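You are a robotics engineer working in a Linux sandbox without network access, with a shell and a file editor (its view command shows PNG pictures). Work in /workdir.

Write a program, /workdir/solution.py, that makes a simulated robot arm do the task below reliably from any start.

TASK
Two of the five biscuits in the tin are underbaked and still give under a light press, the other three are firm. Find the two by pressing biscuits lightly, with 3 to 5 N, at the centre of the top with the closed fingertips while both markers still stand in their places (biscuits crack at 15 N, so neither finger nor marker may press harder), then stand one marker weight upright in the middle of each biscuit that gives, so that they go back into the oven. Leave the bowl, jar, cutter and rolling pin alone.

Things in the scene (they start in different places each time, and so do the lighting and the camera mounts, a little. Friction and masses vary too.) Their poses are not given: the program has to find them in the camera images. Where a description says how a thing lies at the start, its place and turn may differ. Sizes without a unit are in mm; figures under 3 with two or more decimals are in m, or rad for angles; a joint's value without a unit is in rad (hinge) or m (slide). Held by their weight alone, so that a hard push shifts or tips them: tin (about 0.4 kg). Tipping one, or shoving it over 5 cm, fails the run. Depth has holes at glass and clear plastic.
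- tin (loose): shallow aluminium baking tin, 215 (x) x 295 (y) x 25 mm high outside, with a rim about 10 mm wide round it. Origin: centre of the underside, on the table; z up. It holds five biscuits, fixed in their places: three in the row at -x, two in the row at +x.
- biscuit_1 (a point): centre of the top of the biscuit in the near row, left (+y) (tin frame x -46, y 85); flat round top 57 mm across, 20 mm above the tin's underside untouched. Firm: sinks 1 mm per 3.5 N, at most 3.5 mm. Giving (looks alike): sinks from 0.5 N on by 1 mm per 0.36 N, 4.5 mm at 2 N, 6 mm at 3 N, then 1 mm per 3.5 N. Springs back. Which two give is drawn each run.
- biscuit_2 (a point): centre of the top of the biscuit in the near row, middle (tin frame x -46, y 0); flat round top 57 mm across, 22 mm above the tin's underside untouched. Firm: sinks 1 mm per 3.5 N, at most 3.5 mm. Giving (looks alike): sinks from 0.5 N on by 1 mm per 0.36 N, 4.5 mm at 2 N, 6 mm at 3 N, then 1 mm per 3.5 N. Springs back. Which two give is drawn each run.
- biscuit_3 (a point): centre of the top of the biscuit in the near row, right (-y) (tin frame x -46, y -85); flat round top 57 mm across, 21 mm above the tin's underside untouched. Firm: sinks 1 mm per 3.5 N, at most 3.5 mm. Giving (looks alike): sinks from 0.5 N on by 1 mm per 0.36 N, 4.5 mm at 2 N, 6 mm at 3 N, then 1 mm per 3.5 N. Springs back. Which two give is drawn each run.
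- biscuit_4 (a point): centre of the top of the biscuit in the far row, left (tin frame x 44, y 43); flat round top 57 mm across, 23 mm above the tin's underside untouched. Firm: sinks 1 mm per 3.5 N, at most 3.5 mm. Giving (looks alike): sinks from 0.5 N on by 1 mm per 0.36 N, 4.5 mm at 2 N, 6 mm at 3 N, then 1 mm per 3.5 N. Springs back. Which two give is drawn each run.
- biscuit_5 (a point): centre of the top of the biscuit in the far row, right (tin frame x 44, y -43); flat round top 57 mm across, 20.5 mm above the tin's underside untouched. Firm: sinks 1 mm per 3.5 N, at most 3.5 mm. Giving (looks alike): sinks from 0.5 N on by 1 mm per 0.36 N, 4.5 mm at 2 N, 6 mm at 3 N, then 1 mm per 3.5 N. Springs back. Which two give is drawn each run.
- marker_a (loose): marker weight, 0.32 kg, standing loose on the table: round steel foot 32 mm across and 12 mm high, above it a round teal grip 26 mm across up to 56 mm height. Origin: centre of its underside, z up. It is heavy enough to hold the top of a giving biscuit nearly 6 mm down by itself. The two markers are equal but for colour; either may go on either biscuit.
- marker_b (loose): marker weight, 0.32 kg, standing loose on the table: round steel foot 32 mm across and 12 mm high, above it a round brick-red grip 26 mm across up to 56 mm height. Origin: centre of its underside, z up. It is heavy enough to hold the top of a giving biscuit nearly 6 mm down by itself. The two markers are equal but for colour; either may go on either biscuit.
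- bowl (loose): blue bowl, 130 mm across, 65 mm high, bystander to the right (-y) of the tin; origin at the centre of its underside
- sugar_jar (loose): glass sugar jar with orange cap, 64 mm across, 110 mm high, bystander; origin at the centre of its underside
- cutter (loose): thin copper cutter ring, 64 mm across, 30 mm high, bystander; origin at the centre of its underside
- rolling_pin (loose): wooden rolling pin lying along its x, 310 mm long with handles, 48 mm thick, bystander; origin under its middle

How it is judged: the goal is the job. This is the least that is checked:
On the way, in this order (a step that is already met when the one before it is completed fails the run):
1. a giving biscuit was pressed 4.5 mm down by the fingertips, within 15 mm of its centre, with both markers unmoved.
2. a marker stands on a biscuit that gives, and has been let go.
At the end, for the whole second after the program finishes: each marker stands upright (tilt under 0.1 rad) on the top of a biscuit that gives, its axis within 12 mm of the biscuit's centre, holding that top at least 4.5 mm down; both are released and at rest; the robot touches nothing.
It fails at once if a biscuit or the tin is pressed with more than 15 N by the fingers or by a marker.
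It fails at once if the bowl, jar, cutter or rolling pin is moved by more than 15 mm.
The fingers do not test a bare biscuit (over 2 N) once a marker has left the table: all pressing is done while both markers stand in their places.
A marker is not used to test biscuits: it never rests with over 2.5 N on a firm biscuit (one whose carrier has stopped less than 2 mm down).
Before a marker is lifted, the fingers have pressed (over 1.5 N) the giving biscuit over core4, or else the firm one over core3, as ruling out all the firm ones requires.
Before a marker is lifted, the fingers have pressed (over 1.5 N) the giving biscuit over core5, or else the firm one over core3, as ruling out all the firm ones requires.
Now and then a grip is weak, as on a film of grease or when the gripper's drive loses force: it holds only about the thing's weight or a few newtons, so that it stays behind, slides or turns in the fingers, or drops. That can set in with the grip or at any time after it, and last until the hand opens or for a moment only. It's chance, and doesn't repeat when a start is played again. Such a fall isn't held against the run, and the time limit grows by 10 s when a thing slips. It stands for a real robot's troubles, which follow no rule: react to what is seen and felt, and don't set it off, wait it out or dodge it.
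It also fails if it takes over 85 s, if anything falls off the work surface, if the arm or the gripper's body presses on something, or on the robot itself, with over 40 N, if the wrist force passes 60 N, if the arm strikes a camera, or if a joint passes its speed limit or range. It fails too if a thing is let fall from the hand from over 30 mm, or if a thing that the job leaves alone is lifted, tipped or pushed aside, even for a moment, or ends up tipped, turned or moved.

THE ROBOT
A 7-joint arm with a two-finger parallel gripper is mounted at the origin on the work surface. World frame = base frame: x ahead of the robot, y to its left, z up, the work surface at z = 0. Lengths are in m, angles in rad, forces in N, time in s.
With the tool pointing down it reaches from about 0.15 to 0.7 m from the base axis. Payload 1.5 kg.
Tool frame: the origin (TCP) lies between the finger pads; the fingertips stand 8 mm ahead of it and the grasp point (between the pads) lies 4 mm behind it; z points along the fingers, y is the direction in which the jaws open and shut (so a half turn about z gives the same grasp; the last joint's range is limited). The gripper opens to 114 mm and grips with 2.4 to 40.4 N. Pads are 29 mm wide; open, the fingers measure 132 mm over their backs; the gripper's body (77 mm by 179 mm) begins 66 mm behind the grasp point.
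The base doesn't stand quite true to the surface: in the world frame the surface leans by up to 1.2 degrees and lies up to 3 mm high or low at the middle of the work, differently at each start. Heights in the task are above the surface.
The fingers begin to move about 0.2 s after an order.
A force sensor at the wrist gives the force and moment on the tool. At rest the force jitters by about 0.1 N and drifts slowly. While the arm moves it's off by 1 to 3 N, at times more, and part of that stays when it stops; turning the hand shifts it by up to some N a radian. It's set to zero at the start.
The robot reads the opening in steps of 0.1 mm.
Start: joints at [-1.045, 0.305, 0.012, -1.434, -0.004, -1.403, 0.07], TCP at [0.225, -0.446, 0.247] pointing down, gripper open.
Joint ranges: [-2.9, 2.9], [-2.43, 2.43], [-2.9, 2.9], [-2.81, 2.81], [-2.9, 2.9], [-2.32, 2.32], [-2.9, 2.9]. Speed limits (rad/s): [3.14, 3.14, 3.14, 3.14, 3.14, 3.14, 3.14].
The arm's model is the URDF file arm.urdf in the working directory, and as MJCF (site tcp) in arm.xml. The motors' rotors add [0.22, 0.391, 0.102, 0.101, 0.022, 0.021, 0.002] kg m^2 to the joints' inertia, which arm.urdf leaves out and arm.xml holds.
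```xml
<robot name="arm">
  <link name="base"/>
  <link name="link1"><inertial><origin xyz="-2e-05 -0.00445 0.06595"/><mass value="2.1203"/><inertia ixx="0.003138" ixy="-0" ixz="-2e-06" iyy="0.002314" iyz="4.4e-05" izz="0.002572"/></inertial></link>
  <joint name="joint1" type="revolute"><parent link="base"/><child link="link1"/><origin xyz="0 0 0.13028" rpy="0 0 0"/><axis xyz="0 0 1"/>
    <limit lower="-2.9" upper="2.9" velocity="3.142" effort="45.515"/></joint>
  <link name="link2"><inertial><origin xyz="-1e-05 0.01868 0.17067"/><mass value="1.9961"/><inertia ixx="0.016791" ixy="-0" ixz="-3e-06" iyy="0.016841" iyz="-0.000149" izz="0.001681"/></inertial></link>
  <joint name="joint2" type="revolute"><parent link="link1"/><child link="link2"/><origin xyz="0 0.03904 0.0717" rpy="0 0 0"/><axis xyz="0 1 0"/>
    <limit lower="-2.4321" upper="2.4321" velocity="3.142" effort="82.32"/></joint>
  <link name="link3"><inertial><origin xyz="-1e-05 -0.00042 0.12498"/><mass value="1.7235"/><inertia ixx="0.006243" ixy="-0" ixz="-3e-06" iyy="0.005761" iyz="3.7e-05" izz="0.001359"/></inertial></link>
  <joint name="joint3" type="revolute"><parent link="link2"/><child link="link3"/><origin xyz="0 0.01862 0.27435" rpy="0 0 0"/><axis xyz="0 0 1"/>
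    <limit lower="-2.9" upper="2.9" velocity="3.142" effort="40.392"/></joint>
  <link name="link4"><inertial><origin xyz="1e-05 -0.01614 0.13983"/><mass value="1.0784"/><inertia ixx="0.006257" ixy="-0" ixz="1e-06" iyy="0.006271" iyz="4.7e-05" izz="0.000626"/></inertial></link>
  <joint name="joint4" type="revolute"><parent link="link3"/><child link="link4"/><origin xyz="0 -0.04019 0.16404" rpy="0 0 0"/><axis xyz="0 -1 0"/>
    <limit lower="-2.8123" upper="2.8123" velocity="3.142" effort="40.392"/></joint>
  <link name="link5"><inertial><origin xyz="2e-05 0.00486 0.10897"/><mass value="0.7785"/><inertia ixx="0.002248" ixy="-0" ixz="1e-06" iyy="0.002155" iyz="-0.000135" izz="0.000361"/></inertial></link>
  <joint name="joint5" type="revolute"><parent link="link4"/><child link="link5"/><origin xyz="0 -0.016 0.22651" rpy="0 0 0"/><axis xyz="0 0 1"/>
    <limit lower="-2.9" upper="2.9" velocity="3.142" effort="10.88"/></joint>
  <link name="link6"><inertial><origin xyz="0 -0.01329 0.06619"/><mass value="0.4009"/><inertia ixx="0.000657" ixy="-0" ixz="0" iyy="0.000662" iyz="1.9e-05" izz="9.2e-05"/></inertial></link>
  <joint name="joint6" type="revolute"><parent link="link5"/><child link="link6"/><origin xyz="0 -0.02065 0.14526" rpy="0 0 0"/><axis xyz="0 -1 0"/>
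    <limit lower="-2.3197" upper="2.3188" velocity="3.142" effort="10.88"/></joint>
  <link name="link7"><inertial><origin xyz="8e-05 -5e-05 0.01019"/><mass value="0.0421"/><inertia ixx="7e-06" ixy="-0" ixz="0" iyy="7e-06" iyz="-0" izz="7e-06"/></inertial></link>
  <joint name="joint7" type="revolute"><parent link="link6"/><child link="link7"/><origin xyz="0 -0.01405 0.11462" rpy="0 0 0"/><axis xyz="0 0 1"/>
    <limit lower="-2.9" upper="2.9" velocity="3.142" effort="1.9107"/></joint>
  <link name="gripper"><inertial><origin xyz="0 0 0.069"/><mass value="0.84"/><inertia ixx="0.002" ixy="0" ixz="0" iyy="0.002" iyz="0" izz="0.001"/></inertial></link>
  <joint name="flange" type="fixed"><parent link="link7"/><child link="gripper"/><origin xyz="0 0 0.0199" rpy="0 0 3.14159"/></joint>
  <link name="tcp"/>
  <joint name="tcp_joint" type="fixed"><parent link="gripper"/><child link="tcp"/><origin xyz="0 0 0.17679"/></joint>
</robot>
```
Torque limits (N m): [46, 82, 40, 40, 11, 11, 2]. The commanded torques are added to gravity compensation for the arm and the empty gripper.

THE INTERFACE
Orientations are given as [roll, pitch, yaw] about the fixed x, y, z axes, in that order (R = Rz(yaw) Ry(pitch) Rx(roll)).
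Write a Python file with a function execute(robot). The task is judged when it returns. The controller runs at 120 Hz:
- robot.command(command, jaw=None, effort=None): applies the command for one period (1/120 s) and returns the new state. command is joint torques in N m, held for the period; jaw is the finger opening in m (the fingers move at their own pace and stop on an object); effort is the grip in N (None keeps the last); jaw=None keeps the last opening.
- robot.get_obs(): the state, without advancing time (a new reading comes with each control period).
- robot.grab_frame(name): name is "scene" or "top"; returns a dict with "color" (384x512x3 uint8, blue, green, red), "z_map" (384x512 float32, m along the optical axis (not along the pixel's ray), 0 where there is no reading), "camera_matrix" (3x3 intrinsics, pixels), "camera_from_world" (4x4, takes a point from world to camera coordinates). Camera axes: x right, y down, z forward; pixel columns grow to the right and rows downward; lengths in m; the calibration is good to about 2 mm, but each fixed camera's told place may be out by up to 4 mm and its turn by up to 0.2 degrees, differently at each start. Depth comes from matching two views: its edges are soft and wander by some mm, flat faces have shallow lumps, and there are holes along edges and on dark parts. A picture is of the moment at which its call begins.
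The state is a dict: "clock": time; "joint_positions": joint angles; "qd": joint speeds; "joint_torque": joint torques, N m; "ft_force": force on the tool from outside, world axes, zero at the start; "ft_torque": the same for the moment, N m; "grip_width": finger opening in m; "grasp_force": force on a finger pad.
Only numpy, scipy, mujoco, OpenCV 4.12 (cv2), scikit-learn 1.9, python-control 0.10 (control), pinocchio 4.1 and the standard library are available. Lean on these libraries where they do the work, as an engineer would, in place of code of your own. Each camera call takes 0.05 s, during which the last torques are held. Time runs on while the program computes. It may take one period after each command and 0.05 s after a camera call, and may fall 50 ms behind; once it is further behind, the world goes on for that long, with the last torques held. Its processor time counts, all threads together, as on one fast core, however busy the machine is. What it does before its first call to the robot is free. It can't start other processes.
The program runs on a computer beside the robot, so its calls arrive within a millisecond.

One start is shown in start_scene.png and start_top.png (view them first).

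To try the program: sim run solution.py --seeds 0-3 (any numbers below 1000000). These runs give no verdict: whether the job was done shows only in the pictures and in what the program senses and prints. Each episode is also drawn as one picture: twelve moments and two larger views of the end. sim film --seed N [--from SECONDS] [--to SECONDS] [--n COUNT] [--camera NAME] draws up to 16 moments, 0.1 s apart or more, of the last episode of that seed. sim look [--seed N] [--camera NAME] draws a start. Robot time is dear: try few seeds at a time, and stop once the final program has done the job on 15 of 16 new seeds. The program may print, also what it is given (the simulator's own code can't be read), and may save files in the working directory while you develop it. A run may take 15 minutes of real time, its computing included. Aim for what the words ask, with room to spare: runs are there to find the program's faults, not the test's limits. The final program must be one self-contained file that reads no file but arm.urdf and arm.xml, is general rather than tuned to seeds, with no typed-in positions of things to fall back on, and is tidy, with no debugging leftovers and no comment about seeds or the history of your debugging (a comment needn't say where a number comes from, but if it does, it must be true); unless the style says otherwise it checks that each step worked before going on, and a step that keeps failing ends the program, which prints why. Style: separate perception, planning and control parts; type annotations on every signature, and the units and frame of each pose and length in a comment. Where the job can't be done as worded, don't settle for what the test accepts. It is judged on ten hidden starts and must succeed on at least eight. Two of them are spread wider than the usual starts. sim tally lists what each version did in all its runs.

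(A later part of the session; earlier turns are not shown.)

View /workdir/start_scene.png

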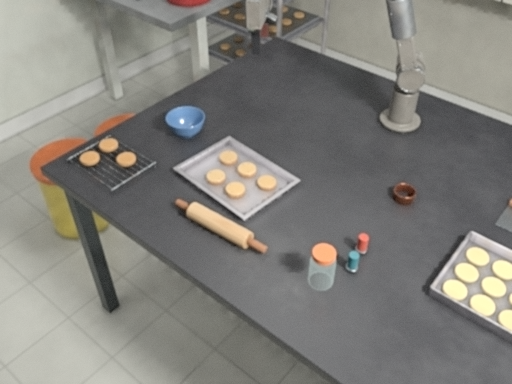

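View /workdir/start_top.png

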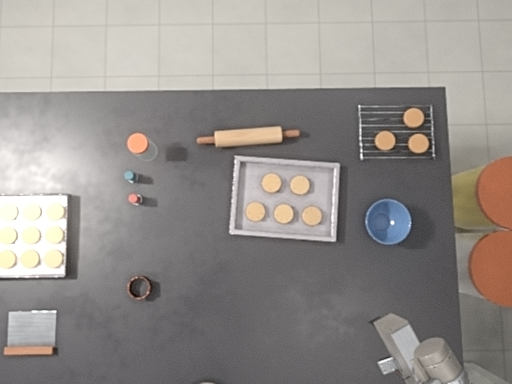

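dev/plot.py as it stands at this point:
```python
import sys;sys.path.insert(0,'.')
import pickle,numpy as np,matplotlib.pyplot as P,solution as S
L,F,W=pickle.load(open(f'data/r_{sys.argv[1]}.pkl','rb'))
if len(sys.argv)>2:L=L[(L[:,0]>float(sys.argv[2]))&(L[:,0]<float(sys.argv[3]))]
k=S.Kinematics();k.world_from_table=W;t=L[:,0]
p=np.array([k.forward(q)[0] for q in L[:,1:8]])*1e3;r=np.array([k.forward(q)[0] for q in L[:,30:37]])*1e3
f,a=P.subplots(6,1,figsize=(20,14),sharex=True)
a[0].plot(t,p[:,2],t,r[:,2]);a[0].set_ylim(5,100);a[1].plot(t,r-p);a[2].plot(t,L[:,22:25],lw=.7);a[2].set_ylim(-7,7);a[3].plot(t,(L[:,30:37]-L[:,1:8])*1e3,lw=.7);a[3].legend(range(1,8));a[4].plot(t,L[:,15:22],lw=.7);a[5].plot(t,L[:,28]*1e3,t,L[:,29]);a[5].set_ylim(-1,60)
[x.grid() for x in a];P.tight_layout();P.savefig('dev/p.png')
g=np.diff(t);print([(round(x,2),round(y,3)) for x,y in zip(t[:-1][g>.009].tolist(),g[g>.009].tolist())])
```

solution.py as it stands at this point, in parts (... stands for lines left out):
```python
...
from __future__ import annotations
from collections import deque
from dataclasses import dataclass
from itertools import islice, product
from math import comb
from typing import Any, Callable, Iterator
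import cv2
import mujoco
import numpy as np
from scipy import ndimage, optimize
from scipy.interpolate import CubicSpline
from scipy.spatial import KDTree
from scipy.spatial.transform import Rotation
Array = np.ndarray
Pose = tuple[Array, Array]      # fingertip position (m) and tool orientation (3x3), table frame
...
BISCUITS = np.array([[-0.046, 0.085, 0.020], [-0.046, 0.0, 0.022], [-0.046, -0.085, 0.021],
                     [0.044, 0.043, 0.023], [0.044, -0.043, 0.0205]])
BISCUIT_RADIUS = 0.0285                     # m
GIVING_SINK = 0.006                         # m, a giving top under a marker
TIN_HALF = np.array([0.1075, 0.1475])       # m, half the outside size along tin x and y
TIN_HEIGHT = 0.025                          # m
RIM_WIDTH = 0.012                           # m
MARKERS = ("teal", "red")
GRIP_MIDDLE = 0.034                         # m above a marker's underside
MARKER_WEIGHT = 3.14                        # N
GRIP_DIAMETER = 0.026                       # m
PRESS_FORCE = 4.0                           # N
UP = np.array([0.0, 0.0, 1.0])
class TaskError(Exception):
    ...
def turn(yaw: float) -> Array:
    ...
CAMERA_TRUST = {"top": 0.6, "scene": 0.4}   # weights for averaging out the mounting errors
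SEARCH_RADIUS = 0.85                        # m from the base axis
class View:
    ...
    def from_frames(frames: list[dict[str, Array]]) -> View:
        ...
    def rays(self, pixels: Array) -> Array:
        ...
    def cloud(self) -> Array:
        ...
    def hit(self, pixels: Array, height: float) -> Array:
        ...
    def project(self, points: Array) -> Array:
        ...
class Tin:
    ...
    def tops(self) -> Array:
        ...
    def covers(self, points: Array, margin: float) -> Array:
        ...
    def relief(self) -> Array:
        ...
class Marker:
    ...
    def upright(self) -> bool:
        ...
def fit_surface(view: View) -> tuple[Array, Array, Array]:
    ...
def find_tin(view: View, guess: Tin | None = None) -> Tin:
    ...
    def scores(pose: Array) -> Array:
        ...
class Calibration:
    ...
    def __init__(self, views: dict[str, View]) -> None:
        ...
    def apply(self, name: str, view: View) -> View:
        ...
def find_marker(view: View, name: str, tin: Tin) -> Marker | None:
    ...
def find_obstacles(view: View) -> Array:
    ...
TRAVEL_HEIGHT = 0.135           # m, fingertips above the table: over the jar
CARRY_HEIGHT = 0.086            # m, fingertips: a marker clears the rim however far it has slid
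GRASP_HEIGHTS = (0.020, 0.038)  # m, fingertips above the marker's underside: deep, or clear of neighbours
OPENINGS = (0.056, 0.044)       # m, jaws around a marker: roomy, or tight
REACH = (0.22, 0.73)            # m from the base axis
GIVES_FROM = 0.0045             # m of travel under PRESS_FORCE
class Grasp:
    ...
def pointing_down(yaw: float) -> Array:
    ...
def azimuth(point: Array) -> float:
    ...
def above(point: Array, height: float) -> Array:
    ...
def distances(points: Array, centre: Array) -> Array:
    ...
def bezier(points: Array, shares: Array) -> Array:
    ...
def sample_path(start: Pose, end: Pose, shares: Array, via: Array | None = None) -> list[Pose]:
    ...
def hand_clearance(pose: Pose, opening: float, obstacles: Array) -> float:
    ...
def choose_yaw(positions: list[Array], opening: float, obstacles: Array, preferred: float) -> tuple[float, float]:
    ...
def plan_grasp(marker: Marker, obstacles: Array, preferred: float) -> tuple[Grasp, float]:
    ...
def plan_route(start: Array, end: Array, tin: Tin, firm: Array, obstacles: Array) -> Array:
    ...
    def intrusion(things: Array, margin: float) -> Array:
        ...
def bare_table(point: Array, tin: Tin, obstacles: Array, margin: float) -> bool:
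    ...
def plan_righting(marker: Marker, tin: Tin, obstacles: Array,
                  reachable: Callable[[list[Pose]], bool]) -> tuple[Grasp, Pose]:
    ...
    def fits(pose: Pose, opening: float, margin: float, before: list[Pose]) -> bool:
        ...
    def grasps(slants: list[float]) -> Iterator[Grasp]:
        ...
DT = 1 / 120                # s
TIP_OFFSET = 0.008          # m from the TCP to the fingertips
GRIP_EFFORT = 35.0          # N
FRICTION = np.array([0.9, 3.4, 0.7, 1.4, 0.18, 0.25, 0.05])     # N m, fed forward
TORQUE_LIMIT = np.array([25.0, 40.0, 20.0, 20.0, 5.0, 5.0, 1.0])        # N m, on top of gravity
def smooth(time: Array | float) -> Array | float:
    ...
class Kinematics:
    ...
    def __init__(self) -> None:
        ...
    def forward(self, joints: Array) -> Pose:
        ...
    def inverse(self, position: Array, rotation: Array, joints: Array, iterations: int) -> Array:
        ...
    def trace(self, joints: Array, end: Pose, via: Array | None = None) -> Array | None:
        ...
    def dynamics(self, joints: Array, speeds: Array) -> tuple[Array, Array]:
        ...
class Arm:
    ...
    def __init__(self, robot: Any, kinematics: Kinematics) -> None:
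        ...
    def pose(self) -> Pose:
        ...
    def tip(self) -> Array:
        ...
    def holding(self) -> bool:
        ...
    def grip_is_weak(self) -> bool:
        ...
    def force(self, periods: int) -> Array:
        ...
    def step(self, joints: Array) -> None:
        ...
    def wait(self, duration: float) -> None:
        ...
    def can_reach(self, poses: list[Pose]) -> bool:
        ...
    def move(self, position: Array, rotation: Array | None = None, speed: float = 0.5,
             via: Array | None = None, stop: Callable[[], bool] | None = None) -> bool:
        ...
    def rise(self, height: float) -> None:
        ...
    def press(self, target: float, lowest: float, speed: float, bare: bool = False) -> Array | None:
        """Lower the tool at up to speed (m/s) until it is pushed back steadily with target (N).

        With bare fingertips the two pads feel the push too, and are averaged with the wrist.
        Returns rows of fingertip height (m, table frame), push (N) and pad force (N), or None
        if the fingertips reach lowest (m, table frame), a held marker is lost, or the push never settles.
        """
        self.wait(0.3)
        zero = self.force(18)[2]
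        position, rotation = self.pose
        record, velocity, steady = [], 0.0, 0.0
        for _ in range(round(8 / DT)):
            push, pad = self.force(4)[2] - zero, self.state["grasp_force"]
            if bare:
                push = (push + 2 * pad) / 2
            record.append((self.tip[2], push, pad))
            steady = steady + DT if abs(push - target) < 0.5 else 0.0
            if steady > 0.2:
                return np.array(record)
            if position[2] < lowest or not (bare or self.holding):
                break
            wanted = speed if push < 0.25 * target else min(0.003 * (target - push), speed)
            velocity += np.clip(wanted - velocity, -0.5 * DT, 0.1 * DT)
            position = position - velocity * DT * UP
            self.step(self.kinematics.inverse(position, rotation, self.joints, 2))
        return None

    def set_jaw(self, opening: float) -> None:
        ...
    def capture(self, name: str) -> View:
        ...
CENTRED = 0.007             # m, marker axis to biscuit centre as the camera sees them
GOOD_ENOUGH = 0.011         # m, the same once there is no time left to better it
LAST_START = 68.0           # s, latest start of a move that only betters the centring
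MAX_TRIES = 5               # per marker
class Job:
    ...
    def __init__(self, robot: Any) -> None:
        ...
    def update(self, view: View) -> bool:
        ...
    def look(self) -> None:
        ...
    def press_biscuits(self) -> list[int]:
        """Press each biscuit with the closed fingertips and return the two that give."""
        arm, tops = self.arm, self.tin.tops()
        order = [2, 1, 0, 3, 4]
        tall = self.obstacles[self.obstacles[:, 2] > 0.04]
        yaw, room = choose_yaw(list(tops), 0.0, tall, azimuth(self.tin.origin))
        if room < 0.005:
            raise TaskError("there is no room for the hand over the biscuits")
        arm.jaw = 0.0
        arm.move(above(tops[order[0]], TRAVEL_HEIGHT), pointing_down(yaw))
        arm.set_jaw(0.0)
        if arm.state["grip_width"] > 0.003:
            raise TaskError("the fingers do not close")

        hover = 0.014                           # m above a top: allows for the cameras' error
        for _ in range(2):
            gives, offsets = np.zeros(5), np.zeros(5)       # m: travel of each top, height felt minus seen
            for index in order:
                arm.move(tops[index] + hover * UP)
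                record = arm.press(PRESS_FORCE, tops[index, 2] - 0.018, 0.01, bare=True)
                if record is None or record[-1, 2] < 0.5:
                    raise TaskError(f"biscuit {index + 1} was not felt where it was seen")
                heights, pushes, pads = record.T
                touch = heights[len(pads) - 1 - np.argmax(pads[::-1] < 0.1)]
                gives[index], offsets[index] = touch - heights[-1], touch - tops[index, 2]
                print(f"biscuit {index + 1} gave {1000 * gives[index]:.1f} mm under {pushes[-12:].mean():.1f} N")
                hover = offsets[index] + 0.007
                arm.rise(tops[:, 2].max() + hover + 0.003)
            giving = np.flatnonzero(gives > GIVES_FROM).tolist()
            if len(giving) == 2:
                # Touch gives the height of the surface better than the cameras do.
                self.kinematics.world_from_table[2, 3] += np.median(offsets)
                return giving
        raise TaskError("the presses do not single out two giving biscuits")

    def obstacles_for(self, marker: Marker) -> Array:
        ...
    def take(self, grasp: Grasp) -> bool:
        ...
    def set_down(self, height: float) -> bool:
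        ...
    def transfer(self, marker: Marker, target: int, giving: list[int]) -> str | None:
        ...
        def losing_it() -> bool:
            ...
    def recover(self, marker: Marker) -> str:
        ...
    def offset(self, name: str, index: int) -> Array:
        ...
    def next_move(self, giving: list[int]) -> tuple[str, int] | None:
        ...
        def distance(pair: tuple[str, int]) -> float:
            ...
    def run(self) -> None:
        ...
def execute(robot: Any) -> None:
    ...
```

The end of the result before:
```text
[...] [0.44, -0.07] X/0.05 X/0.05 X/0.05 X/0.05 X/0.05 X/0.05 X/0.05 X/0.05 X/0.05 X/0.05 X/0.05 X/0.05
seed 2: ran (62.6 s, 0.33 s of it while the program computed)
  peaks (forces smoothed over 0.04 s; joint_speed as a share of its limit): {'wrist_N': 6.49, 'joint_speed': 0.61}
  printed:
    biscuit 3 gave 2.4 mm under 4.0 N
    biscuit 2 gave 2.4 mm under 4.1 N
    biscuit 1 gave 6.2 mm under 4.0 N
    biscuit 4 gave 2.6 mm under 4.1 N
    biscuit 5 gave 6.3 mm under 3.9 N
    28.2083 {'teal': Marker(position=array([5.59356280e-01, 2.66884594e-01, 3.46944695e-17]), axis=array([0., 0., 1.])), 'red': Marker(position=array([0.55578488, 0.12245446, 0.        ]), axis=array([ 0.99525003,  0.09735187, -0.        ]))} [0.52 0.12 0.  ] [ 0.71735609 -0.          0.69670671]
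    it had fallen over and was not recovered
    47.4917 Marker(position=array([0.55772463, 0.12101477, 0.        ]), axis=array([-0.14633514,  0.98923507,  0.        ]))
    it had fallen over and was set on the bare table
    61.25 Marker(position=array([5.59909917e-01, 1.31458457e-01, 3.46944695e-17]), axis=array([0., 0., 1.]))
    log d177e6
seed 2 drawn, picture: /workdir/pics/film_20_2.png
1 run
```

```bash
cd /workdir; python3 dev/plot.py d177e6 30 60
```

View /workdir/dev/p.png

```text
[(47.33, 0.058), (47.41, 0.058), (47.49, 0.108)]
```

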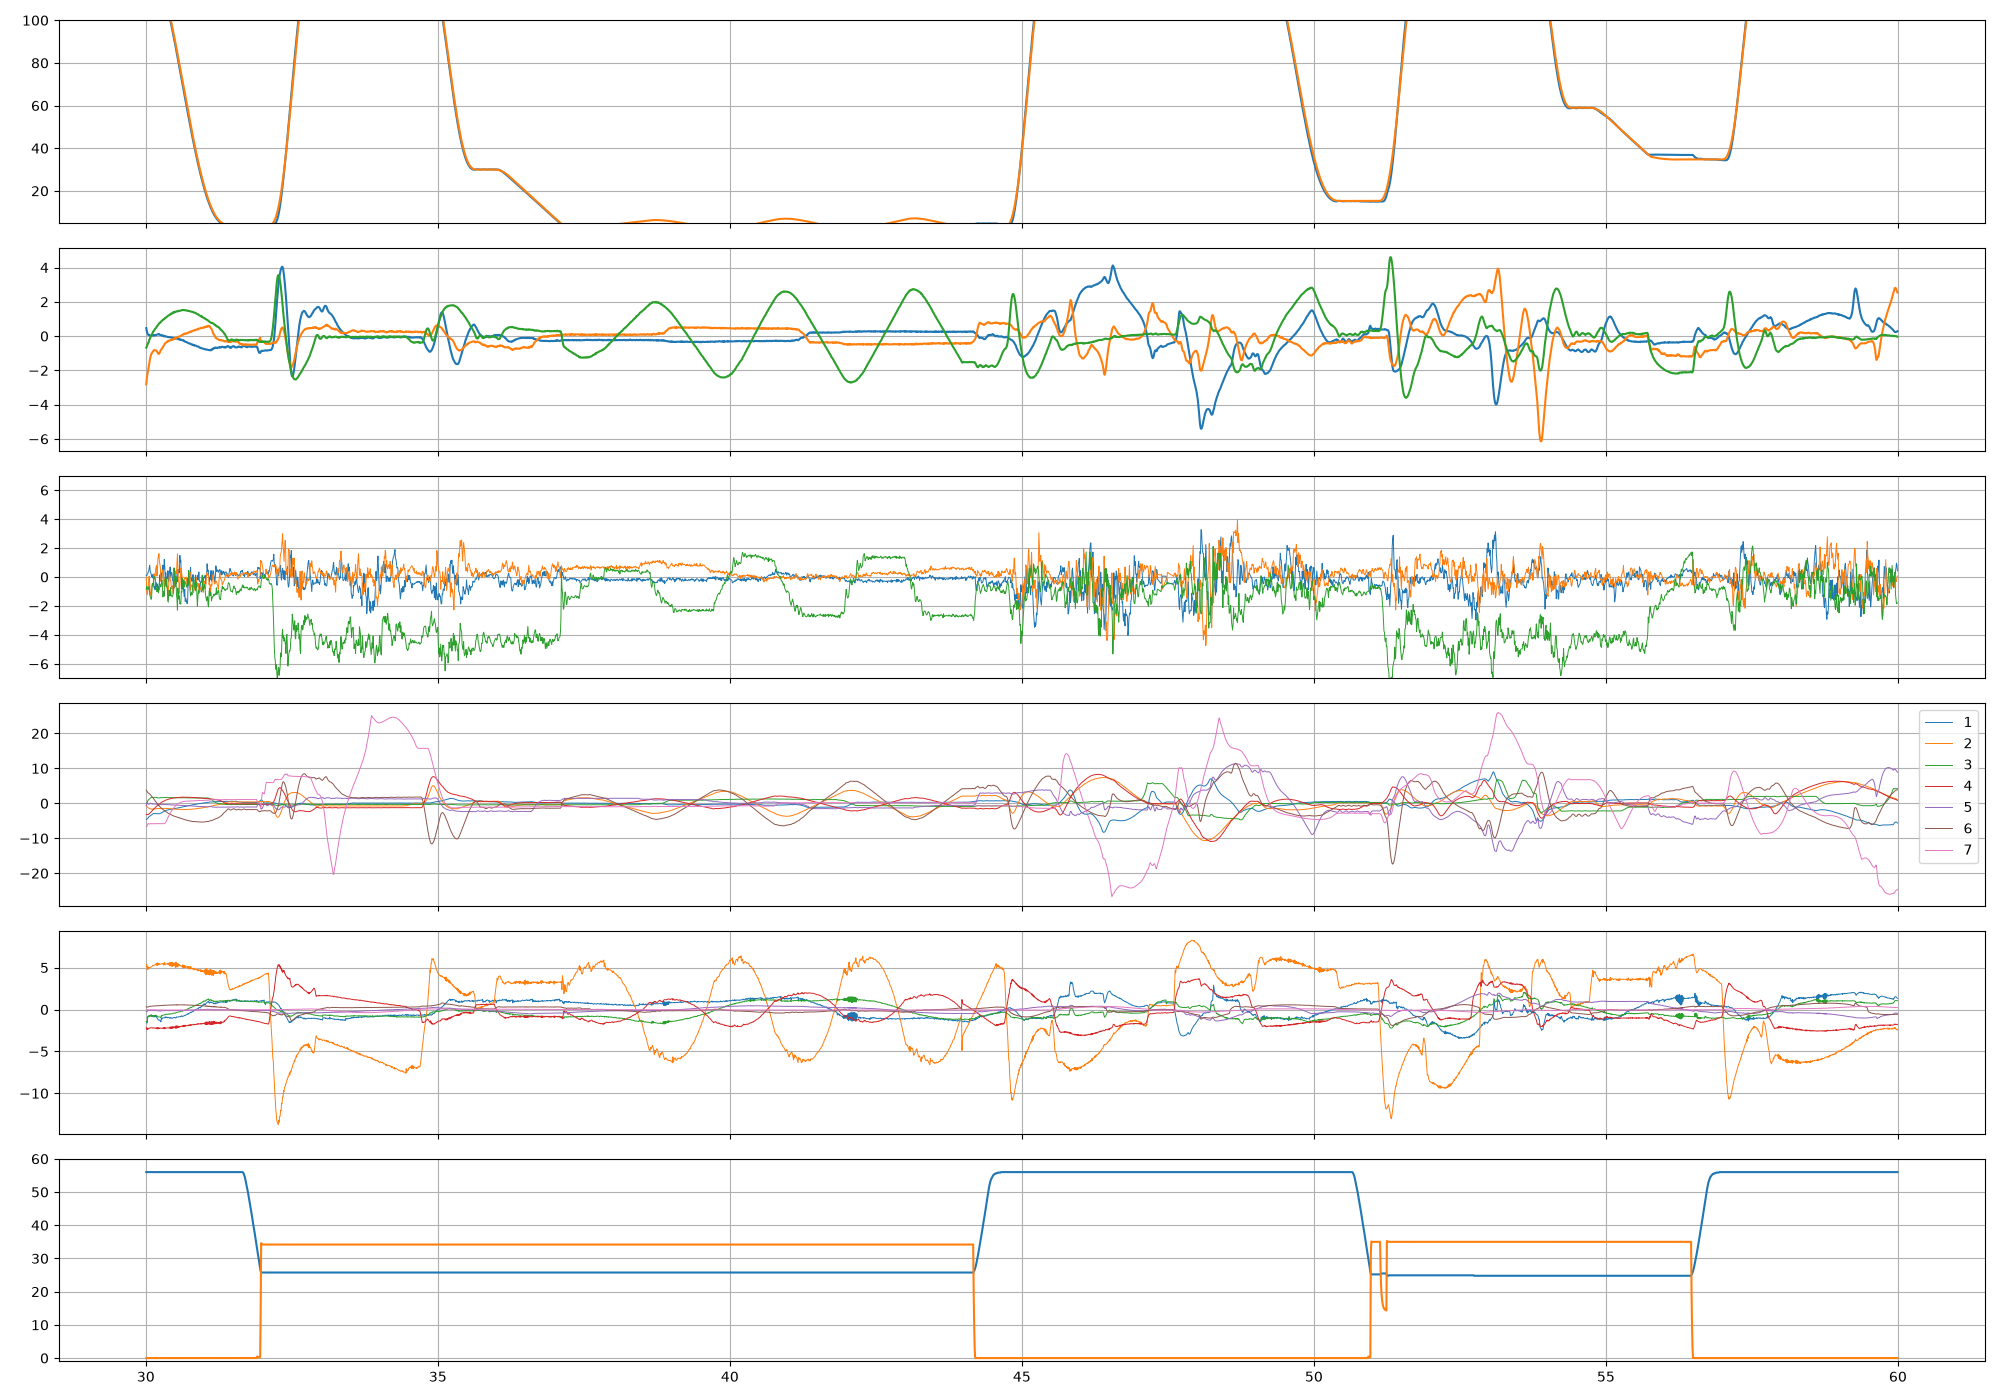

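```bash
cd /workdir; python3 - <<'E'
s=open('solution.py').read()
def rep(a,b):
    global s
    assert s.count(a)==1,(s.count(a),a)
    s=s.replace(a,b)
rep('''            steady = steady + DT if abs(push - target) < 0.5 else 0.0
            if steady > 0.2:''','''            steady = steady + DT if push > target - 0.5 else 0.0
            if steady > 0.2 or push > target + 0.6:''')
rep("until it is pushed back steadily with target (N).","until it is pushed back with target (N).")
rep("or None\n        if the fingertips reach lowest (m, table frame), a held marker is lost, or the push never settles.","or None\n        if the fingertips reach lowest (m, table frame), a held marker is lost, or the push stays too low.")
rep('''print(f"biscuit {index + 1} gave {1000 * gives[index]:.1f} mm under {pushes[-12:].mean():.1f} N")''','''print(f"biscuit {index + 1} gave {1000 * gives[index]:.1f} mm under {pushes.max():.1f} N")''')
open('solution.py','w').write(s)
E
sed -n '305,900p' solution.py; python3 -m pyflakes solution.py; awk 'length>120' solution.py
```

```text
def above(point: Array, height: float) -> Array:
    """The point (m, table frame) moved to z = height (m)."""
    return np.append(point[:2], height)


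def distances(points: Array, centre: Array) -> Array:
    """Sideways distances (m) of points (..., 3) from centre (m, table frame)."""
    return np.linalg.norm(points[..., :2] - centre[:2], axis=-1)


def bezier(points: Array, shares: Array) -> Array:
    """Points (..., S, 3) at shares (S, 0..1) along curves with control points (..., N, 3) (m, table frame)."""
    degree = points.shape[-2] - 1
    basis = [comb(degree, k) * shares ** k * (1 - shares) ** (degree - k) for k in range(degree + 1)]
    return np.transpose(basis) @ points


def sample_path(start: Pose, end: Pose, shares: Array, via: Array | None = None) -> list[Pose]:
    """Poses at shares (0..1) of the way, straight or curved by control points via (m, table frame).

    The hand never turns through facing the base, where the last joint's range ends.
    """
    first, last = (Rotation.from_matrix(turn(-azimuth(position)) @ rotation @ pointing_down(0.0)).as_euler("xyz")
                   + azimuth(position) * UP for position, rotation in (start, end))
    rotations = Rotation.from_euler("xyz", first + shares[:, None] * (last - first)).as_matrix()
    points = np.vstack([start[0], end[0]] if via is None else [start[0], via, end[0]])
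    return list(zip(bezier(points, shares), rotations @ pointing_down(0.0)))


def hand_clearance(pose: Pose, opening: float, obstacles: Array) -> float:
    """Least distance (m) from the hand, jaws at opening (m), to the table and to obstacle points."""
    position, rotation = pose
    finger = opening / 2 + 0.009
    boxes = np.array([                                                      # opposite corners (m, tool frame)
        [[-0.015, -finger, -0.03], [0.015, finger, 0.0]],                   # pads
        [[-0.02, -finger - 0.01, -0.078], [0.02, finger + 0.01, -0.03]],    # finger roots
        [[-0.044, -0.095, -0.25], [0.044, 0.095, -0.075]],                  # body, a little oversize
        [[-0.1, -0.03, -0.15], [0.0, 0.03, -0.078]]])                       # bracket on the body's side
    local = ((obstacles[distances(obstacles, position) < 0.2] - position) @ rotation)[:, None]
    gaps = np.maximum(np.maximum(boxes[:, 0] - local, local - boxes[:, 1]), 0)
    lowest = position[2] + (boxes * rotation[2]).min(1).sum(1).min()
    return float(np.linalg.norm(gaps, axis=-1).min(initial=lowest))


def choose_yaw(positions: list[Array], opening: float, obstacles: Array, preferred: float) -> tuple[float, float]:
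    """A roomy yaw (rad) near the preferred one at all fingertip positions (m, table frame); its clearance (m)."""
    yaws = preferred + np.radians(np.arange(-180, 181, 10))
    yaws = yaws[np.abs(yaws - azimuth(positions[0])) < 2.2]
    room = np.array([min(hand_clearance((position, pointing_down(yaw)), opening, obstacles)
                         for position in positions) for yaw in yaws])
    best = np.argmax(np.minimum(room, 0.02) - 0.002 * np.abs(yaws - preferred))
    return float(yaws[best]), float(room[best])


def plan_grasp(marker: Marker, obstacles: Array, preferred: float) -> tuple[Grasp, float]:
    """A grasp from above of an upright marker, and its yaw (rad), near the preferred one."""
    for needed, opening, height in product((0.012, 0.002), OPENINGS, GRASP_HEIGHTS):    # m
        position = marker.position + height * UP
        yaw, room = choose_yaw([position], opening, obstacles, preferred)
        if room > needed:
            return Grasp((position, pointing_down(yaw)), opening, height), yaw
    raise TaskError("there is no room for the fingers around a marker")


def plan_route(start: Array, end: Array, tin: Tin, firm: Array, obstacles: Array) -> Array:
    """Two control points of the curve to carry a marker along from start to end (m, table frame).

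    It keeps clear of tall things, and passes over as little of the tin, of the firm
    biscuits (tops, m, table frame) and of low things as it can.
    """
    arms = [np.zeros(3)] + [turn(yaw) @ [length, 0, 0] for length in (0.1, 0.2, 0.3)
                            for yaw in np.radians(np.arange(0, 360, 30))]
    controls = np.array([[start, start + a, end + b, end] for a, b in product(arms, arms)])
    curves = bezier(controls, np.linspace(0, 1, 41))[..., :2]
    steps = np.linalg.norm(np.diff(curves, axis=1), axis=-1)
    cell = 0.005                                    # m
    keys = np.round(curves[:, 1:] / cell)
    _, first, index = np.unique(keys @ [1, 1000], return_index=True, return_inverse=True)
    points = cell * keys.reshape(-1, 2)[first]

    def intrusion(things: Array, margin: float) -> Array:
        """How deep (0..1) each point lies within margin (m) of the things (m, table frame)."""
        distance = KDTree(things[:, :2]).query(points, distance_upper_bound=margin)[0]
        return 1 - np.minimum(distance, margin) / margin

    radius = np.linalg.norm(points, axis=-1)
    price = (1 + 7 * tin.covers(points, 0.016) + 20 * intrusion(firm, 0.055)
             + 20 * intrusion(obstacles[~tin.covers(obstacles, 0.01)], 0.04)
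             + 300 * intrusion(obstacles[obstacles[:, 2] > 0.04], 0.05) ** 2
             + 300 * intrusion(obstacles[obstacles[:, 2] > CARRY_HEIGHT - 0.01], 0.08) ** 2
             + 1000 * ((radius < REACH[0]) | (radius > REACH[1])))
    return controls[(price[index.reshape(steps.shape)] * steps).sum(1).argmin(), 1:3]


def bare_table(point: Array, tin: Tin, obstacles: Array, margin: float) -> bool:
    """Whether nothing stands within margin (m) of a point (m, table frame)."""
    return not tin.covers(point, margin) and distances(obstacles, point).min(initial=1.0) > margin


def plan_righting(marker: Marker, tin: Tin, obstacles: Array,
                  reachable: Callable[[list[Pose]], bool]) -> tuple[Grasp, Pose]:
    """A grasp of a lying marker, and the pose (m, table frame) in which to let go of it.

    A slanted hand stands the marker on the bare table.  Where there is no room for that,
    an upright hand only lays it down in the open, ready for the slanted one.
    """
    sideways = np.cross(UP, marker.axis)
    spots = [marker.position + [x, y, 0] for x, y in product(np.arange(-0.39, 0.4, 0.03), repeat=2)]
    spots = [spot for spot in spots if 0.3 < np.linalg.norm(spot) < 0.62 and abs(azimuth(spot)) < 0.6]
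    spots.sort(key=lambda spot: np.linalg.norm(spot - marker.position))
    # The foot is wider than the grip, so a lying marker points a little downwards.
    raise_up = Rotation.from_rotvec(-np.radians(94) * sideways).as_matrix()
    floor = 0.004 if tin.covers(marker.position, 0.0) else 0.0      # m

    def fits(pose: Pose, opening: float, margin: float, before: list[Pose]) -> bool:
        """Whether the hand can come down into the pose with margin (m) to spare."""
        return (hand_clearance(pose, opening, obstacles) > margin
                and reachable(before + [(above(pose[0], TRAVEL_HEIGHT), pose[1]), pose]))

    def grasps(slants: list[float]) -> Iterator[Grasp]:
        """The grasps that fit, with the hand leaning by one of the slants (rad) over the marker's top."""
        for opening, slant, flip, shift in product((*OPENINGS, 0.036), slants, (np.pi, 0.0), (0.0, 0.01, -0.01)):
            lean = Rotation.from_rotvec(slant * sideways).as_matrix()
            position = marker.position + shift * marker.axis + (floor + 0.004 + 0.015 * np.sin(slant)) * UP
            pose = (position, lean @ pointing_down(azimuth(marker.axis) + flip))
            if fits(pose, opening, 0.002, []):
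                yield Grasp(pose, opening, GRIP_MIDDLE + shift)

    yaws = np.radians([0, 45, -45, 90, -90, 135, -135, 180])
    near = list(islice((spot for spot in spots if bare_table(spot, tin, obstacles, 0.06)), 4))
    for grasp in islice(grasps([0.6, 0.85, 0.4]), 8):
        lifted = (above(grasp.pose[0], TRAVEL_HEIGHT), grasp.pose[1])
        for spot, yaw in product(near, yaws):
            release = (above(spot, grasp.height), turn(yaw) @ raise_up @ grasp.pose[1])
            if fits(release, grasp.opening, 0.012, [lifted]):
                return grasp, release
    wide = list(islice((spot for spot in spots if bare_table(spot, tin, obstacles, 0.075)), 4))
    for grasp, spot, side in product(grasps([0.0]), wide, (1, -1)):
        across = turn(azimuth(spot) + side * np.pi / 2 - azimuth(marker.axis))
        release = (above(spot, 0.005), across @ grasp.pose[1])
        if fits(release, grasp.opening, 0.002, [(above(grasp.pose[0], TRAVEL_HEIGHT), grasp.pose[1])]):
            return grasp, release
    raise TaskError("a marker has fallen over where the fingers cannot get at it")


# ---------------------------------------------------------------------------------------------
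# Control
# ---------------------------------------------------------------------------------------------

DT = 1 / 120                # s
TIP_OFFSET = 0.008          # m from the TCP to the fingertips
GRIP_EFFORT = 35.0          # N
FRICTION = np.array([0.9, 3.4, 0.7, 1.4, 0.18, 0.25, 0.05])     # N m, fed forward
TORQUE_LIMIT = np.array([25.0, 40.0, 20.0, 20.0, 5.0, 5.0, 1.0])        # N m, on top of gravity


def smooth(time: Array | float) -> Array | float:
    """Minimum-jerk share of the way (0..1) at a share of the time (0..1)."""
    return time ** 3 * (10 - 15 * time + 6 * time ** 2)


class Kinematics:
    """The arm's model, with poses of the fingertips in the table frame."""

    def __init__(self) -> None:
        self.model = mujoco.MjModel.from_xml_path("arm.xml")
        self.model.opt.gravity[:] = 0
        self.model.site_pos[0, 2] += TIP_OFFSET
        self.data = mujoco.MjData(self.model)
        self.world_from_table = np.eye(4)       # m

    def forward(self, joints: Array) -> Pose:
        """Fingertip position (m) and tool orientation, table frame, at joints (rad)."""
        self.data.qpos[:] = joints
        mujoco.mj_kinematics(self.model, self.data)
        level = self.world_from_table[:3, :3].T
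        return (level @ (self.data.site_xpos[0] - self.world_from_table[:3, 3]),
                level @ self.data.site_xmat[0].reshape(3, 3))

    def inverse(self, position: Array, rotation: Array, joints: Array, iterations: int) -> Array:
        """Joints (rad) near the given ones for a tool pose (m, table frame); joint 3 is left as it is."""
        joints, jacobian, moving = joints.copy(), np.zeros((6, 7)), [0, 1, 3, 4, 5, 6]
        tilt = self.world_from_table[:3, :3]
        for _ in range(iterations):
            now_position, now_rotation = self.forward(joints)
            mujoco.mj_comPos(self.model, self.data)
            mujoco.mj_jacSite(self.model, self.data, jacobian[:3], jacobian[3:], 0)
            twist = cv2.Rodrigues(rotation @ now_rotation.T)[0].ravel()
            error = np.r_[tilt @ (position - now_position), tilt @ twist]
            part = jacobian[:, moving]
            joints[moving] += np.linalg.solve(part.T @ part + 1e-6 * np.eye(6), part.T @ error)
        return joints

    def trace(self, joints: Array, end: Pose, via: Array | None = None) -> Array | None:
        """Joints (rad) at even shares of the way from joints to a pose, or None if the arm cannot follow."""
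        path = [joints]
        for position, rotation in sample_path(self.forward(joints), end, np.linspace(0, 1, 17)[1:], via):
            path.append(self.inverse(position, rotation, path[-1], 3))
            if (np.linalg.norm(self.forward(path[-1])[0] - position) > 0.001
                    or np.abs(path[-1] - path[-2]).max() > 0.45
                    or (np.abs(path[-1]) > self.model.jnt_range[:, 1] - 0.08).any()):
                return None
        return np.array(path)

    def dynamics(self, joints: Array, speeds: Array) -> tuple[Array, Array]:
        """Mass matrix (kg m^2) and Coriolis torques (N m) at joints (rad) and speeds (rad/s)."""
        self.data.qpos[:], self.data.qvel[:] = joints, speeds
        mujoco.mj_forward(self.model, self.data)
        mass = np.zeros((7, 7))
        mujoco.mj_fullM(self.model, self.data, mass)
        return mass, self.data.qfrc_bias


class Arm:
    """Torque control of the tool pose, guarded moves, the gripper and the cameras' timing."""

    def __init__(self, robot: Any, kinematics: Kinematics) -> None:
        self.robot, self.kinematics = robot, kinematics
        self.state = robot.get_obs()
        self.joints = np.array(self.state["joint_positions"])   # rad, reference
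        self.speeds = np.zeros(7)                               # rad/s, reference
        self.motors = self.joints.copy()                        # rad, estimate on the motor side of the play
        self.integral = np.zeros(7)                             # N m
        self.jaw = float(self.state["grip_width"])              # m, ordered opening
        self.forces: deque[Array] = deque([np.zeros(3)], maxlen=24)     # N, world frame, newest last

    @property
    def pose(self) -> Pose:
        """Reference fingertip position (m) and tool orientation, table frame."""
        return self.kinematics.forward(self.joints)

    @property
    def tip(self) -> Array:
        """Measured fingertip position (m, table frame)."""
        return self.kinematics.forward(self.state["joint_positions"])[0]

    @property
    def holding(self) -> bool:
        return abs(self.state["grip_width"] - GRIP_DIAMETER) < 0.008

    @property
    def grip_is_weak(self) -> bool:
        return self.state["grasp_force"] < 0.7 * GRIP_EFFORT

    def force(self, periods: int) -> Array:
        """Wrist force (N, world frame), averaged over the last periods."""
        return np.mean(list(self.forces)[-periods:], axis=0)

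    def step(self, joints: Array) -> None:
        """Track the reference joints (rad) for one period."""
        speeds = (joints - self.joints) / DT
        acceleration = np.clip((speeds - self.speeds) / DT, -15, 15)
        mass, coriolis = self.kinematics.dynamics(self.joints, speeds)
        # The gains follow the inertia, up to what the rotors stand without chatter.
        gain = mass * min(1.0, 1.55 / mass[1, 1]) + np.diag([0, 0, 0, 0, 0.01, 0.01, 0.003])
        error = self.joints - self.motors
        self.integral += 4000 * DT * gain @ error
        torque = (mass @ acceleration + coriolis + FRICTION * np.tanh(speeds / 0.01) + self.integral
                  + gain @ (800 * error + 46 * ((speeds + self.speeds) / 2 - self.state["qd"])))
        previous = self.state
        self.state = self.robot.command(np.clip(torque, -TORQUE_LIMIT, TORQUE_LIMIT), self.jaw, GRIP_EFFORT)
        self.joints, self.speeds = joints, speeds
        self.forces.append(np.array(self.state["ft_force"]))
        # Angles are read past the gears' play and speeds before it.  Stiff feedback on the angles
        # would rattle, so the speeds are integrated and pulled towards the angles, gently near rest.
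        self.motors += DT * (previous["qd"] + self.state["qd"]) / 2
        self.motors += DT * np.minimum(3 + 30 * np.abs(speeds), 25) * (self.state["joint_positions"] - self.motors)

    def wait(self, duration: float) -> None:
        for _ in range(round(duration / DT)):
            self.step(self.joints)

    def can_reach(self, poses: list[Pose]) -> bool:
        """Whether the arm can go straight through the poses (m, table frame) in turn."""
        joints = self.joints
        for pose in poses:
            path = self.kinematics.trace(joints, pose)
            if path is None:
                return False
            joints = path[-1]
        return True

    def move(self, position: Array, rotation: Array | None = None, speed: float = 0.5,
             via: Array | None = None, stop: Callable[[], bool] | None = None) -> bool:
        """Move the fingertips to a pose (m, table frame) at up to speed (m/s); False if stop() cut it short.

        The path is straight, or curved by the control points via (m, table frame).
        """
        start = self.pose
        end = (position, start[1] if rotation is None else rotation)
        path = self.kinematics.trace(self.joints, end, via)
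        if path is None:
            raise TaskError(f"the arm cannot reach {np.round(position, 3)} m")
        knots = np.linspace(0, 1, len(path))
        curve = CubicSpline(knots, path)

        # Minimum-jerk timing, stretched to the limits on tool speed, tool acceleration and joint speed.
        times = np.linspace(0, 1, 41)
        points = np.array([pose[0] for pose in sample_path(start, end, smooth(times), via)])
        duration = max(40 * np.linalg.norm(np.diff(points, axis=0), axis=1).max() / speed,
                       40 * np.sqrt(np.linalg.norm(np.diff(points, 2, axis=0), axis=1).max() / 1.1),
                       40 * np.abs(np.diff(curve(smooth(times)), axis=0)).max() / 1.8, 0.3)

        time, rate = 0.0, 1.0
        while time < 1 and rate > 0:
            if rate < 1 or (stop is not None and stop()):
                rate -= DT * 1.5 / speed
            time = min(time + max(rate, 0) * DT / duration, 1.0)
            self.step(curve(smooth(time)))
        return rate == 1

    def rise(self, height: float) -> None:
        """Move the fingertips straight up to height (m, table frame) if they are below it."""
        position = self.pose[0]
        if position[2] < height - 0.001:
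            self.move(above(position, height), speed=0.3)

    def press(self, target: float, lowest: float, speed: float, bare: bool = False) -> Array | None:
        """Lower the tool at up to speed (m/s) until it is pushed back with target (N).

        With bare fingertips the two pads feel the push too, and are averaged with the wrist.
        Returns rows of fingertip height (m, table frame), push (N) and pad force (N), or None
        if the fingertips reach lowest (m, table frame), a held marker is lost, or the push stays too low.
        """
        self.wait(0.3)
        zero = self.force(18)[2]
        position, rotation = self.pose
        record, velocity, steady = [], 0.0, 0.0
        for _ in range(round(8 / DT)):
            push, pad = self.force(4)[2] - zero, self.state["grasp_force"]
            if bare:
                push = (push + 2 * pad) / 2
            record.append((self.tip[2], push, pad))
            steady = steady + DT if push > target - 0.5 else 0.0
            if steady > 0.2 or push > target + 0.6:
                return np.array(record)
            if position[2] < lowest or not (bare or self.holding):
                break
            wanted = speed if push < 0.25 * target else min(0.003 * (target - push), speed)
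            velocity += np.clip(wanted - velocity, -0.5 * DT, 0.1 * DT)
            position = position - velocity * DT * UP
            self.step(self.kinematics.inverse(position, rotation, self.joints, 2))
        return None

    def set_jaw(self, opening: float) -> None:
        """Order an opening (m) and wait until the fingers have stopped."""
        self.jaw = opening
        self.wait(0.3)
        for _ in range(25):
            width = self.state["grip_width"]
            self.wait(0.08)
            if abs(self.state["grip_width"] - width) < 0.0003:
                return

    def capture(self, name: str) -> View:
        """An uncalibrated view from the named camera, with the arm at rest."""
        frames = []
        for _ in range(3):
            self.wait(0.03)
            frames.append(self.robot.grab_frame(name))
        return View.from_frames(frames)


# ---------------------------------------------------------------------------------------------
# Task
# ---------------------------------------------------------------------------------------------

CENTRED = 0.007             # m, marker axis to biscuit centre as the camera sees them
GOOD_ENOUGH = 0.011         # m, the same once there is no time left to better it
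LAST_START = 68.0           # s, latest start of a move that only betters the centring
MAX_TRIES = 5               # per marker


class Job:
    """Press all five biscuits, then move markers until the camera shows both in place."""

    def __init__(self, robot: Any) -> None:
        self.kinematics = Kinematics()
        self.arm = Arm(robot, self.kinematics)
        views = {name: self.arm.capture(name) for name in CAMERA_TRUST}
        self.calibration = Calibration(views)
        self.kinematics.world_from_table = self.calibration.world_from_table.copy()
        self.tin = self.calibration.tin
        self.markers: dict[str, Marker] = {}
        self.obstacles = np.empty((0, 3))       # m, table frame
        self.aim = np.zeros(3)                  # m, table frame: correction from the placings seen so far
        if not self.update(views["top"]):
            self.look()

    def update(self, view: View) -> bool:
        """Take in an uncalibrated top view; False if it does not show both markers."""
        view = self.calibration.apply("top", view)
        self.tin = find_tin(view, self.tin)
        self.obstacles = find_obstacles(view)
        self.markers = {name: find_marker(view, name, self.tin) for name in MARKERS}
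        return all(self.markers.values())

    def look(self) -> None:
        """Draw the arm back out of the top camera's view and find everything again."""
        self.arm.rise(TRAVEL_HEIGHT)
        for bearing in (0.7, -0.5):             # rad
            self.arm.move(turn(bearing) @ [0.27, 0.0, TRAVEL_HEIGHT + 0.03], pointing_down(bearing))
            self.arm.wait(0.1)
            if self.update(self.arm.capture("top")):
                return
        raise TaskError("a marker is not in view")

    def press_biscuits(self) -> list[int]:
        """Press each biscuit with the closed fingertips and return the two that give."""
        arm, tops = self.arm, self.tin.tops()
        order = [2, 1, 0, 3, 4]
        tall = self.obstacles[self.obstacles[:, 2] > 0.04]
        yaw, room = choose_yaw(list(tops), 0.0, tall, azimuth(self.tin.origin))
        if room < 0.005:
            raise TaskError("there is no room for the hand over the biscuits")
        arm.jaw = 0.0
        arm.move(above(tops[order[0]], TRAVEL_HEIGHT), pointing_down(yaw))
        arm.set_jaw(0.0)
        if arm.state["grip_width"] > 0.003:
            raise TaskError("the fingers do not close")

        hover = 0.014                           # m above a top: allows for the cameras' error
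        for _ in range(2):
            gives, offsets = np.zeros(5), np.zeros(5)       # m: travel of each top, height felt minus seen
            for index in order:
                arm.move(tops[index] + hover * UP)
                record = arm.press(PRESS_FORCE, tops[index, 2] - 0.018, 0.01, bare=True)
                if record is None or record[-1, 2] < 0.5:
                    raise TaskError(f"biscuit {index + 1} was not felt where it was seen")
                heights, pushes, pads = record.T
                touch = heights[len(pads) - 1 - np.argmax(pads[::-1] < 0.1)]
                gives[index], offsets[index] = touch - heights[-1], touch - tops[index, 2]
                print(f"biscuit {index + 1} gave {1000 * gives[index]:.1f} mm under {pushes.max():.1f} N")
                hover = offsets[index] + 0.007
                arm.rise(tops[:, 2].max() + hover + 0.003)
            giving = np.flatnonzero(gives > GIVES_FROM).tolist()
            if len(giving) == 2:
                # Touch gives the height of the surface better than the cameras do.
                self.kinematics.world_from_table[2, 3] += np.median(offsets)
                return giving
        raise TaskError("the presses do not single out two giving biscuits")

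    def obstacles_for(self, marker: Marker) -> Array:
        """Points (m, table frame) on everything but the marker; the tin's come from its known shape."""
        keep = ~self.tin.covers(self.obstacles, 0.008) | (self.obstacles[:, 2] > TIN_HEIGHT + 0.007)
        for along in (-0.018, 0.0, 0.008):      # m along the axis
            keep &= distances(self.obstacles, marker.position + along * marker.axis) > 0.032
        return np.vstack([self.obstacles[keep], self.tin.relief()])

    def take(self, grasp: Grasp) -> bool:
        """Come down on a marker and close the fingers; False if it is not between them."""
        arm = self.arm
        arm.rise(TRAVEL_HEIGHT)
        arm.jaw = grasp.opening
        arm.move(above(grasp.pose[0], TRAVEL_HEIGHT), grasp.pose[1])
        zero = arm.force(12)
        if not arm.move(*grasp.pose, 0.15, stop=lambda: np.linalg.norm(arm.force(5) - zero) > 7):
            return False
        arm.set_jaw(0.0)
        for _ in range(2):
            if arm.holding and arm.grip_is_weak:
                print(f"{arm.state['clock']:.1f} s, the grip is weak ({arm.state['grasp_force']:.0f} N): gripping anew")
                arm.set_jaw(grasp.opening)
                arm.set_jaw(0.0)
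        return arm.holding

    def set_down(self, height: float) -> bool:
        """Lower the held marker until it stands, with the fingertips expected at height (m, table frame)."""
        return self.arm.press(MARKER_WEIGHT + 0.6, height - 0.008, 0.025) is not None

    def transfer(self, marker: Marker, target: int, giving: list[int]) -> str | None:
        """Carry an upright marker to the target biscuit; returns what went wrong, if anything."""
        arm, tops, others = self.arm, self.tin.tops(), self.obstacles_for(marker)
        grasp, yaw = plan_grasp(marker, others, (azimuth(marker.position) + azimuth(tops[target])) / 2)
        place = tops[target] + self.aim + (grasp.height - GIVING_SINK) * UP
        yaw, room = choose_yaw([place], OPENINGS[0], others[others[:, 2] > 0.035], yaw)
        if room < 0.002:
            raise TaskError(f"there is no room for the hand over biscuit {target + 1}")
        start, end = above(marker.position, CARRY_HEIGHT), above(place, CARRY_HEIGHT)
        via = plan_route(start, end, self.tin, np.delete(tops, giving, axis=0), others)

        def losing_it() -> bool:
            return not arm.holding or (arm.grip_is_weak and bare_table(arm.tip, self.tin, others, 0.045))

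        if not self.take(grasp):
            trouble = "the grasp missed"
        elif (arm.move(start, speed=0.15, stop=losing_it)
              and arm.move(end, pointing_down(yaw), 0.28, via, losing_it)):
            trouble = None if self.set_down(place[2]) else "it was not felt to land"
        elif arm.holding:
            self.set_down(grasp.height)
            trouble = "the grip weakened on the way, so it was lowered to the table"
        else:
            trouble = "it slipped out of the fingers"
        arm.set_jaw(grasp.opening)
        return trouble

    def recover(self, marker: Marker) -> str:
        """Stand a lying marker up, or get it out into the open; returns what happened."""
        arm = self.arm
        grasp, (position, rotation) = plan_righting(marker, self.tin, self.obstacles_for(marker), arm.can_reach)
        landed = False
        if self.take(grasp):
            arm.rise(TRAVEL_HEIGHT)
            arm.move(above(position, TRAVEL_HEIGHT), rotation, 0.35)
            arm.move(position + 0.025 * UP, speed=0.2)
            landed = self.set_down(position[2])
        arm.set_jaw(grasp.opening)
        return "it had fallen over and " + ("was set on the bare table" if landed else "was not recovered")

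    def offset(self, name: str, index: int) -> Array:
        """Sideways offset (m, table frame) of the named marker from a biscuit's centre."""
        return above(self.markers[name].position - self.tin.tops()[index], 0.0)

    def next_move(self, giving: list[int]) -> tuple[str, int] | None:
        """The marker to move next and its biscuit, or None if both stand in place."""
        def distance(pair: tuple[str, int]) -> float:
            return float(np.linalg.norm(self.offset(*pair)))

        # The square root favours the pairing that leaves a placed marker where it is.
        pairs = min((list(zip(MARKERS, order)) for order in (giving, giving[::-1])),
                    key=lambda pairing: sum(np.sqrt(distance(pair)) for pair in pairing))
        tolerance = CENTRED if self.arm.state["clock"] < LAST_START else GOOD_ENOUGH
        waiting = [pair for pair in pairs if not self.markers[pair[0]].upright or distance(pair) > tolerance]
        # A marker that is already on its biscuit is centred last.
        return min(waiting, key=lambda pair: (distance(pair) < GOOD_ENOUGH, distance(pair)), default=None)

    def run(self) -> None:
        giving = self.press_biscuits()
        print(f"biscuits {giving[0] + 1} and {giving[1] + 1} give")
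        tries = dict.fromkeys(MARKERS, 0)
        while (move := self.next_move(giving)) is not None:
            name, target = move
            tries[name] += 1
            if tries[name] > MAX_TRIES:
                raise TaskError(f"the {name} marker is not in place after {MAX_TRIES} tries")
            marker = self.markers[name]
            outcome = self.transfer(marker, target, giving) if marker.upright else self.recover(marker)
            self.look()
            if outcome is None:
                miss = self.offset(name, target)
                outcome = f"set down {1000 * np.linalg.norm(miss):.1f} mm from the centre of biscuit {target + 1}"
                if np.linalg.norm(miss) < GOOD_ENOUGH:
                    self.aim -= 0.7 * miss
            print(f"{self.arm.state['clock']:.1f} s, {name} marker: {outcome}")
        print("both markers stand on the biscuits that give")


def execute(robot: Any) -> None:
    try:
        Job(robot).run()
    except TaskError as error:
        print(f"stopped: {error}")
```

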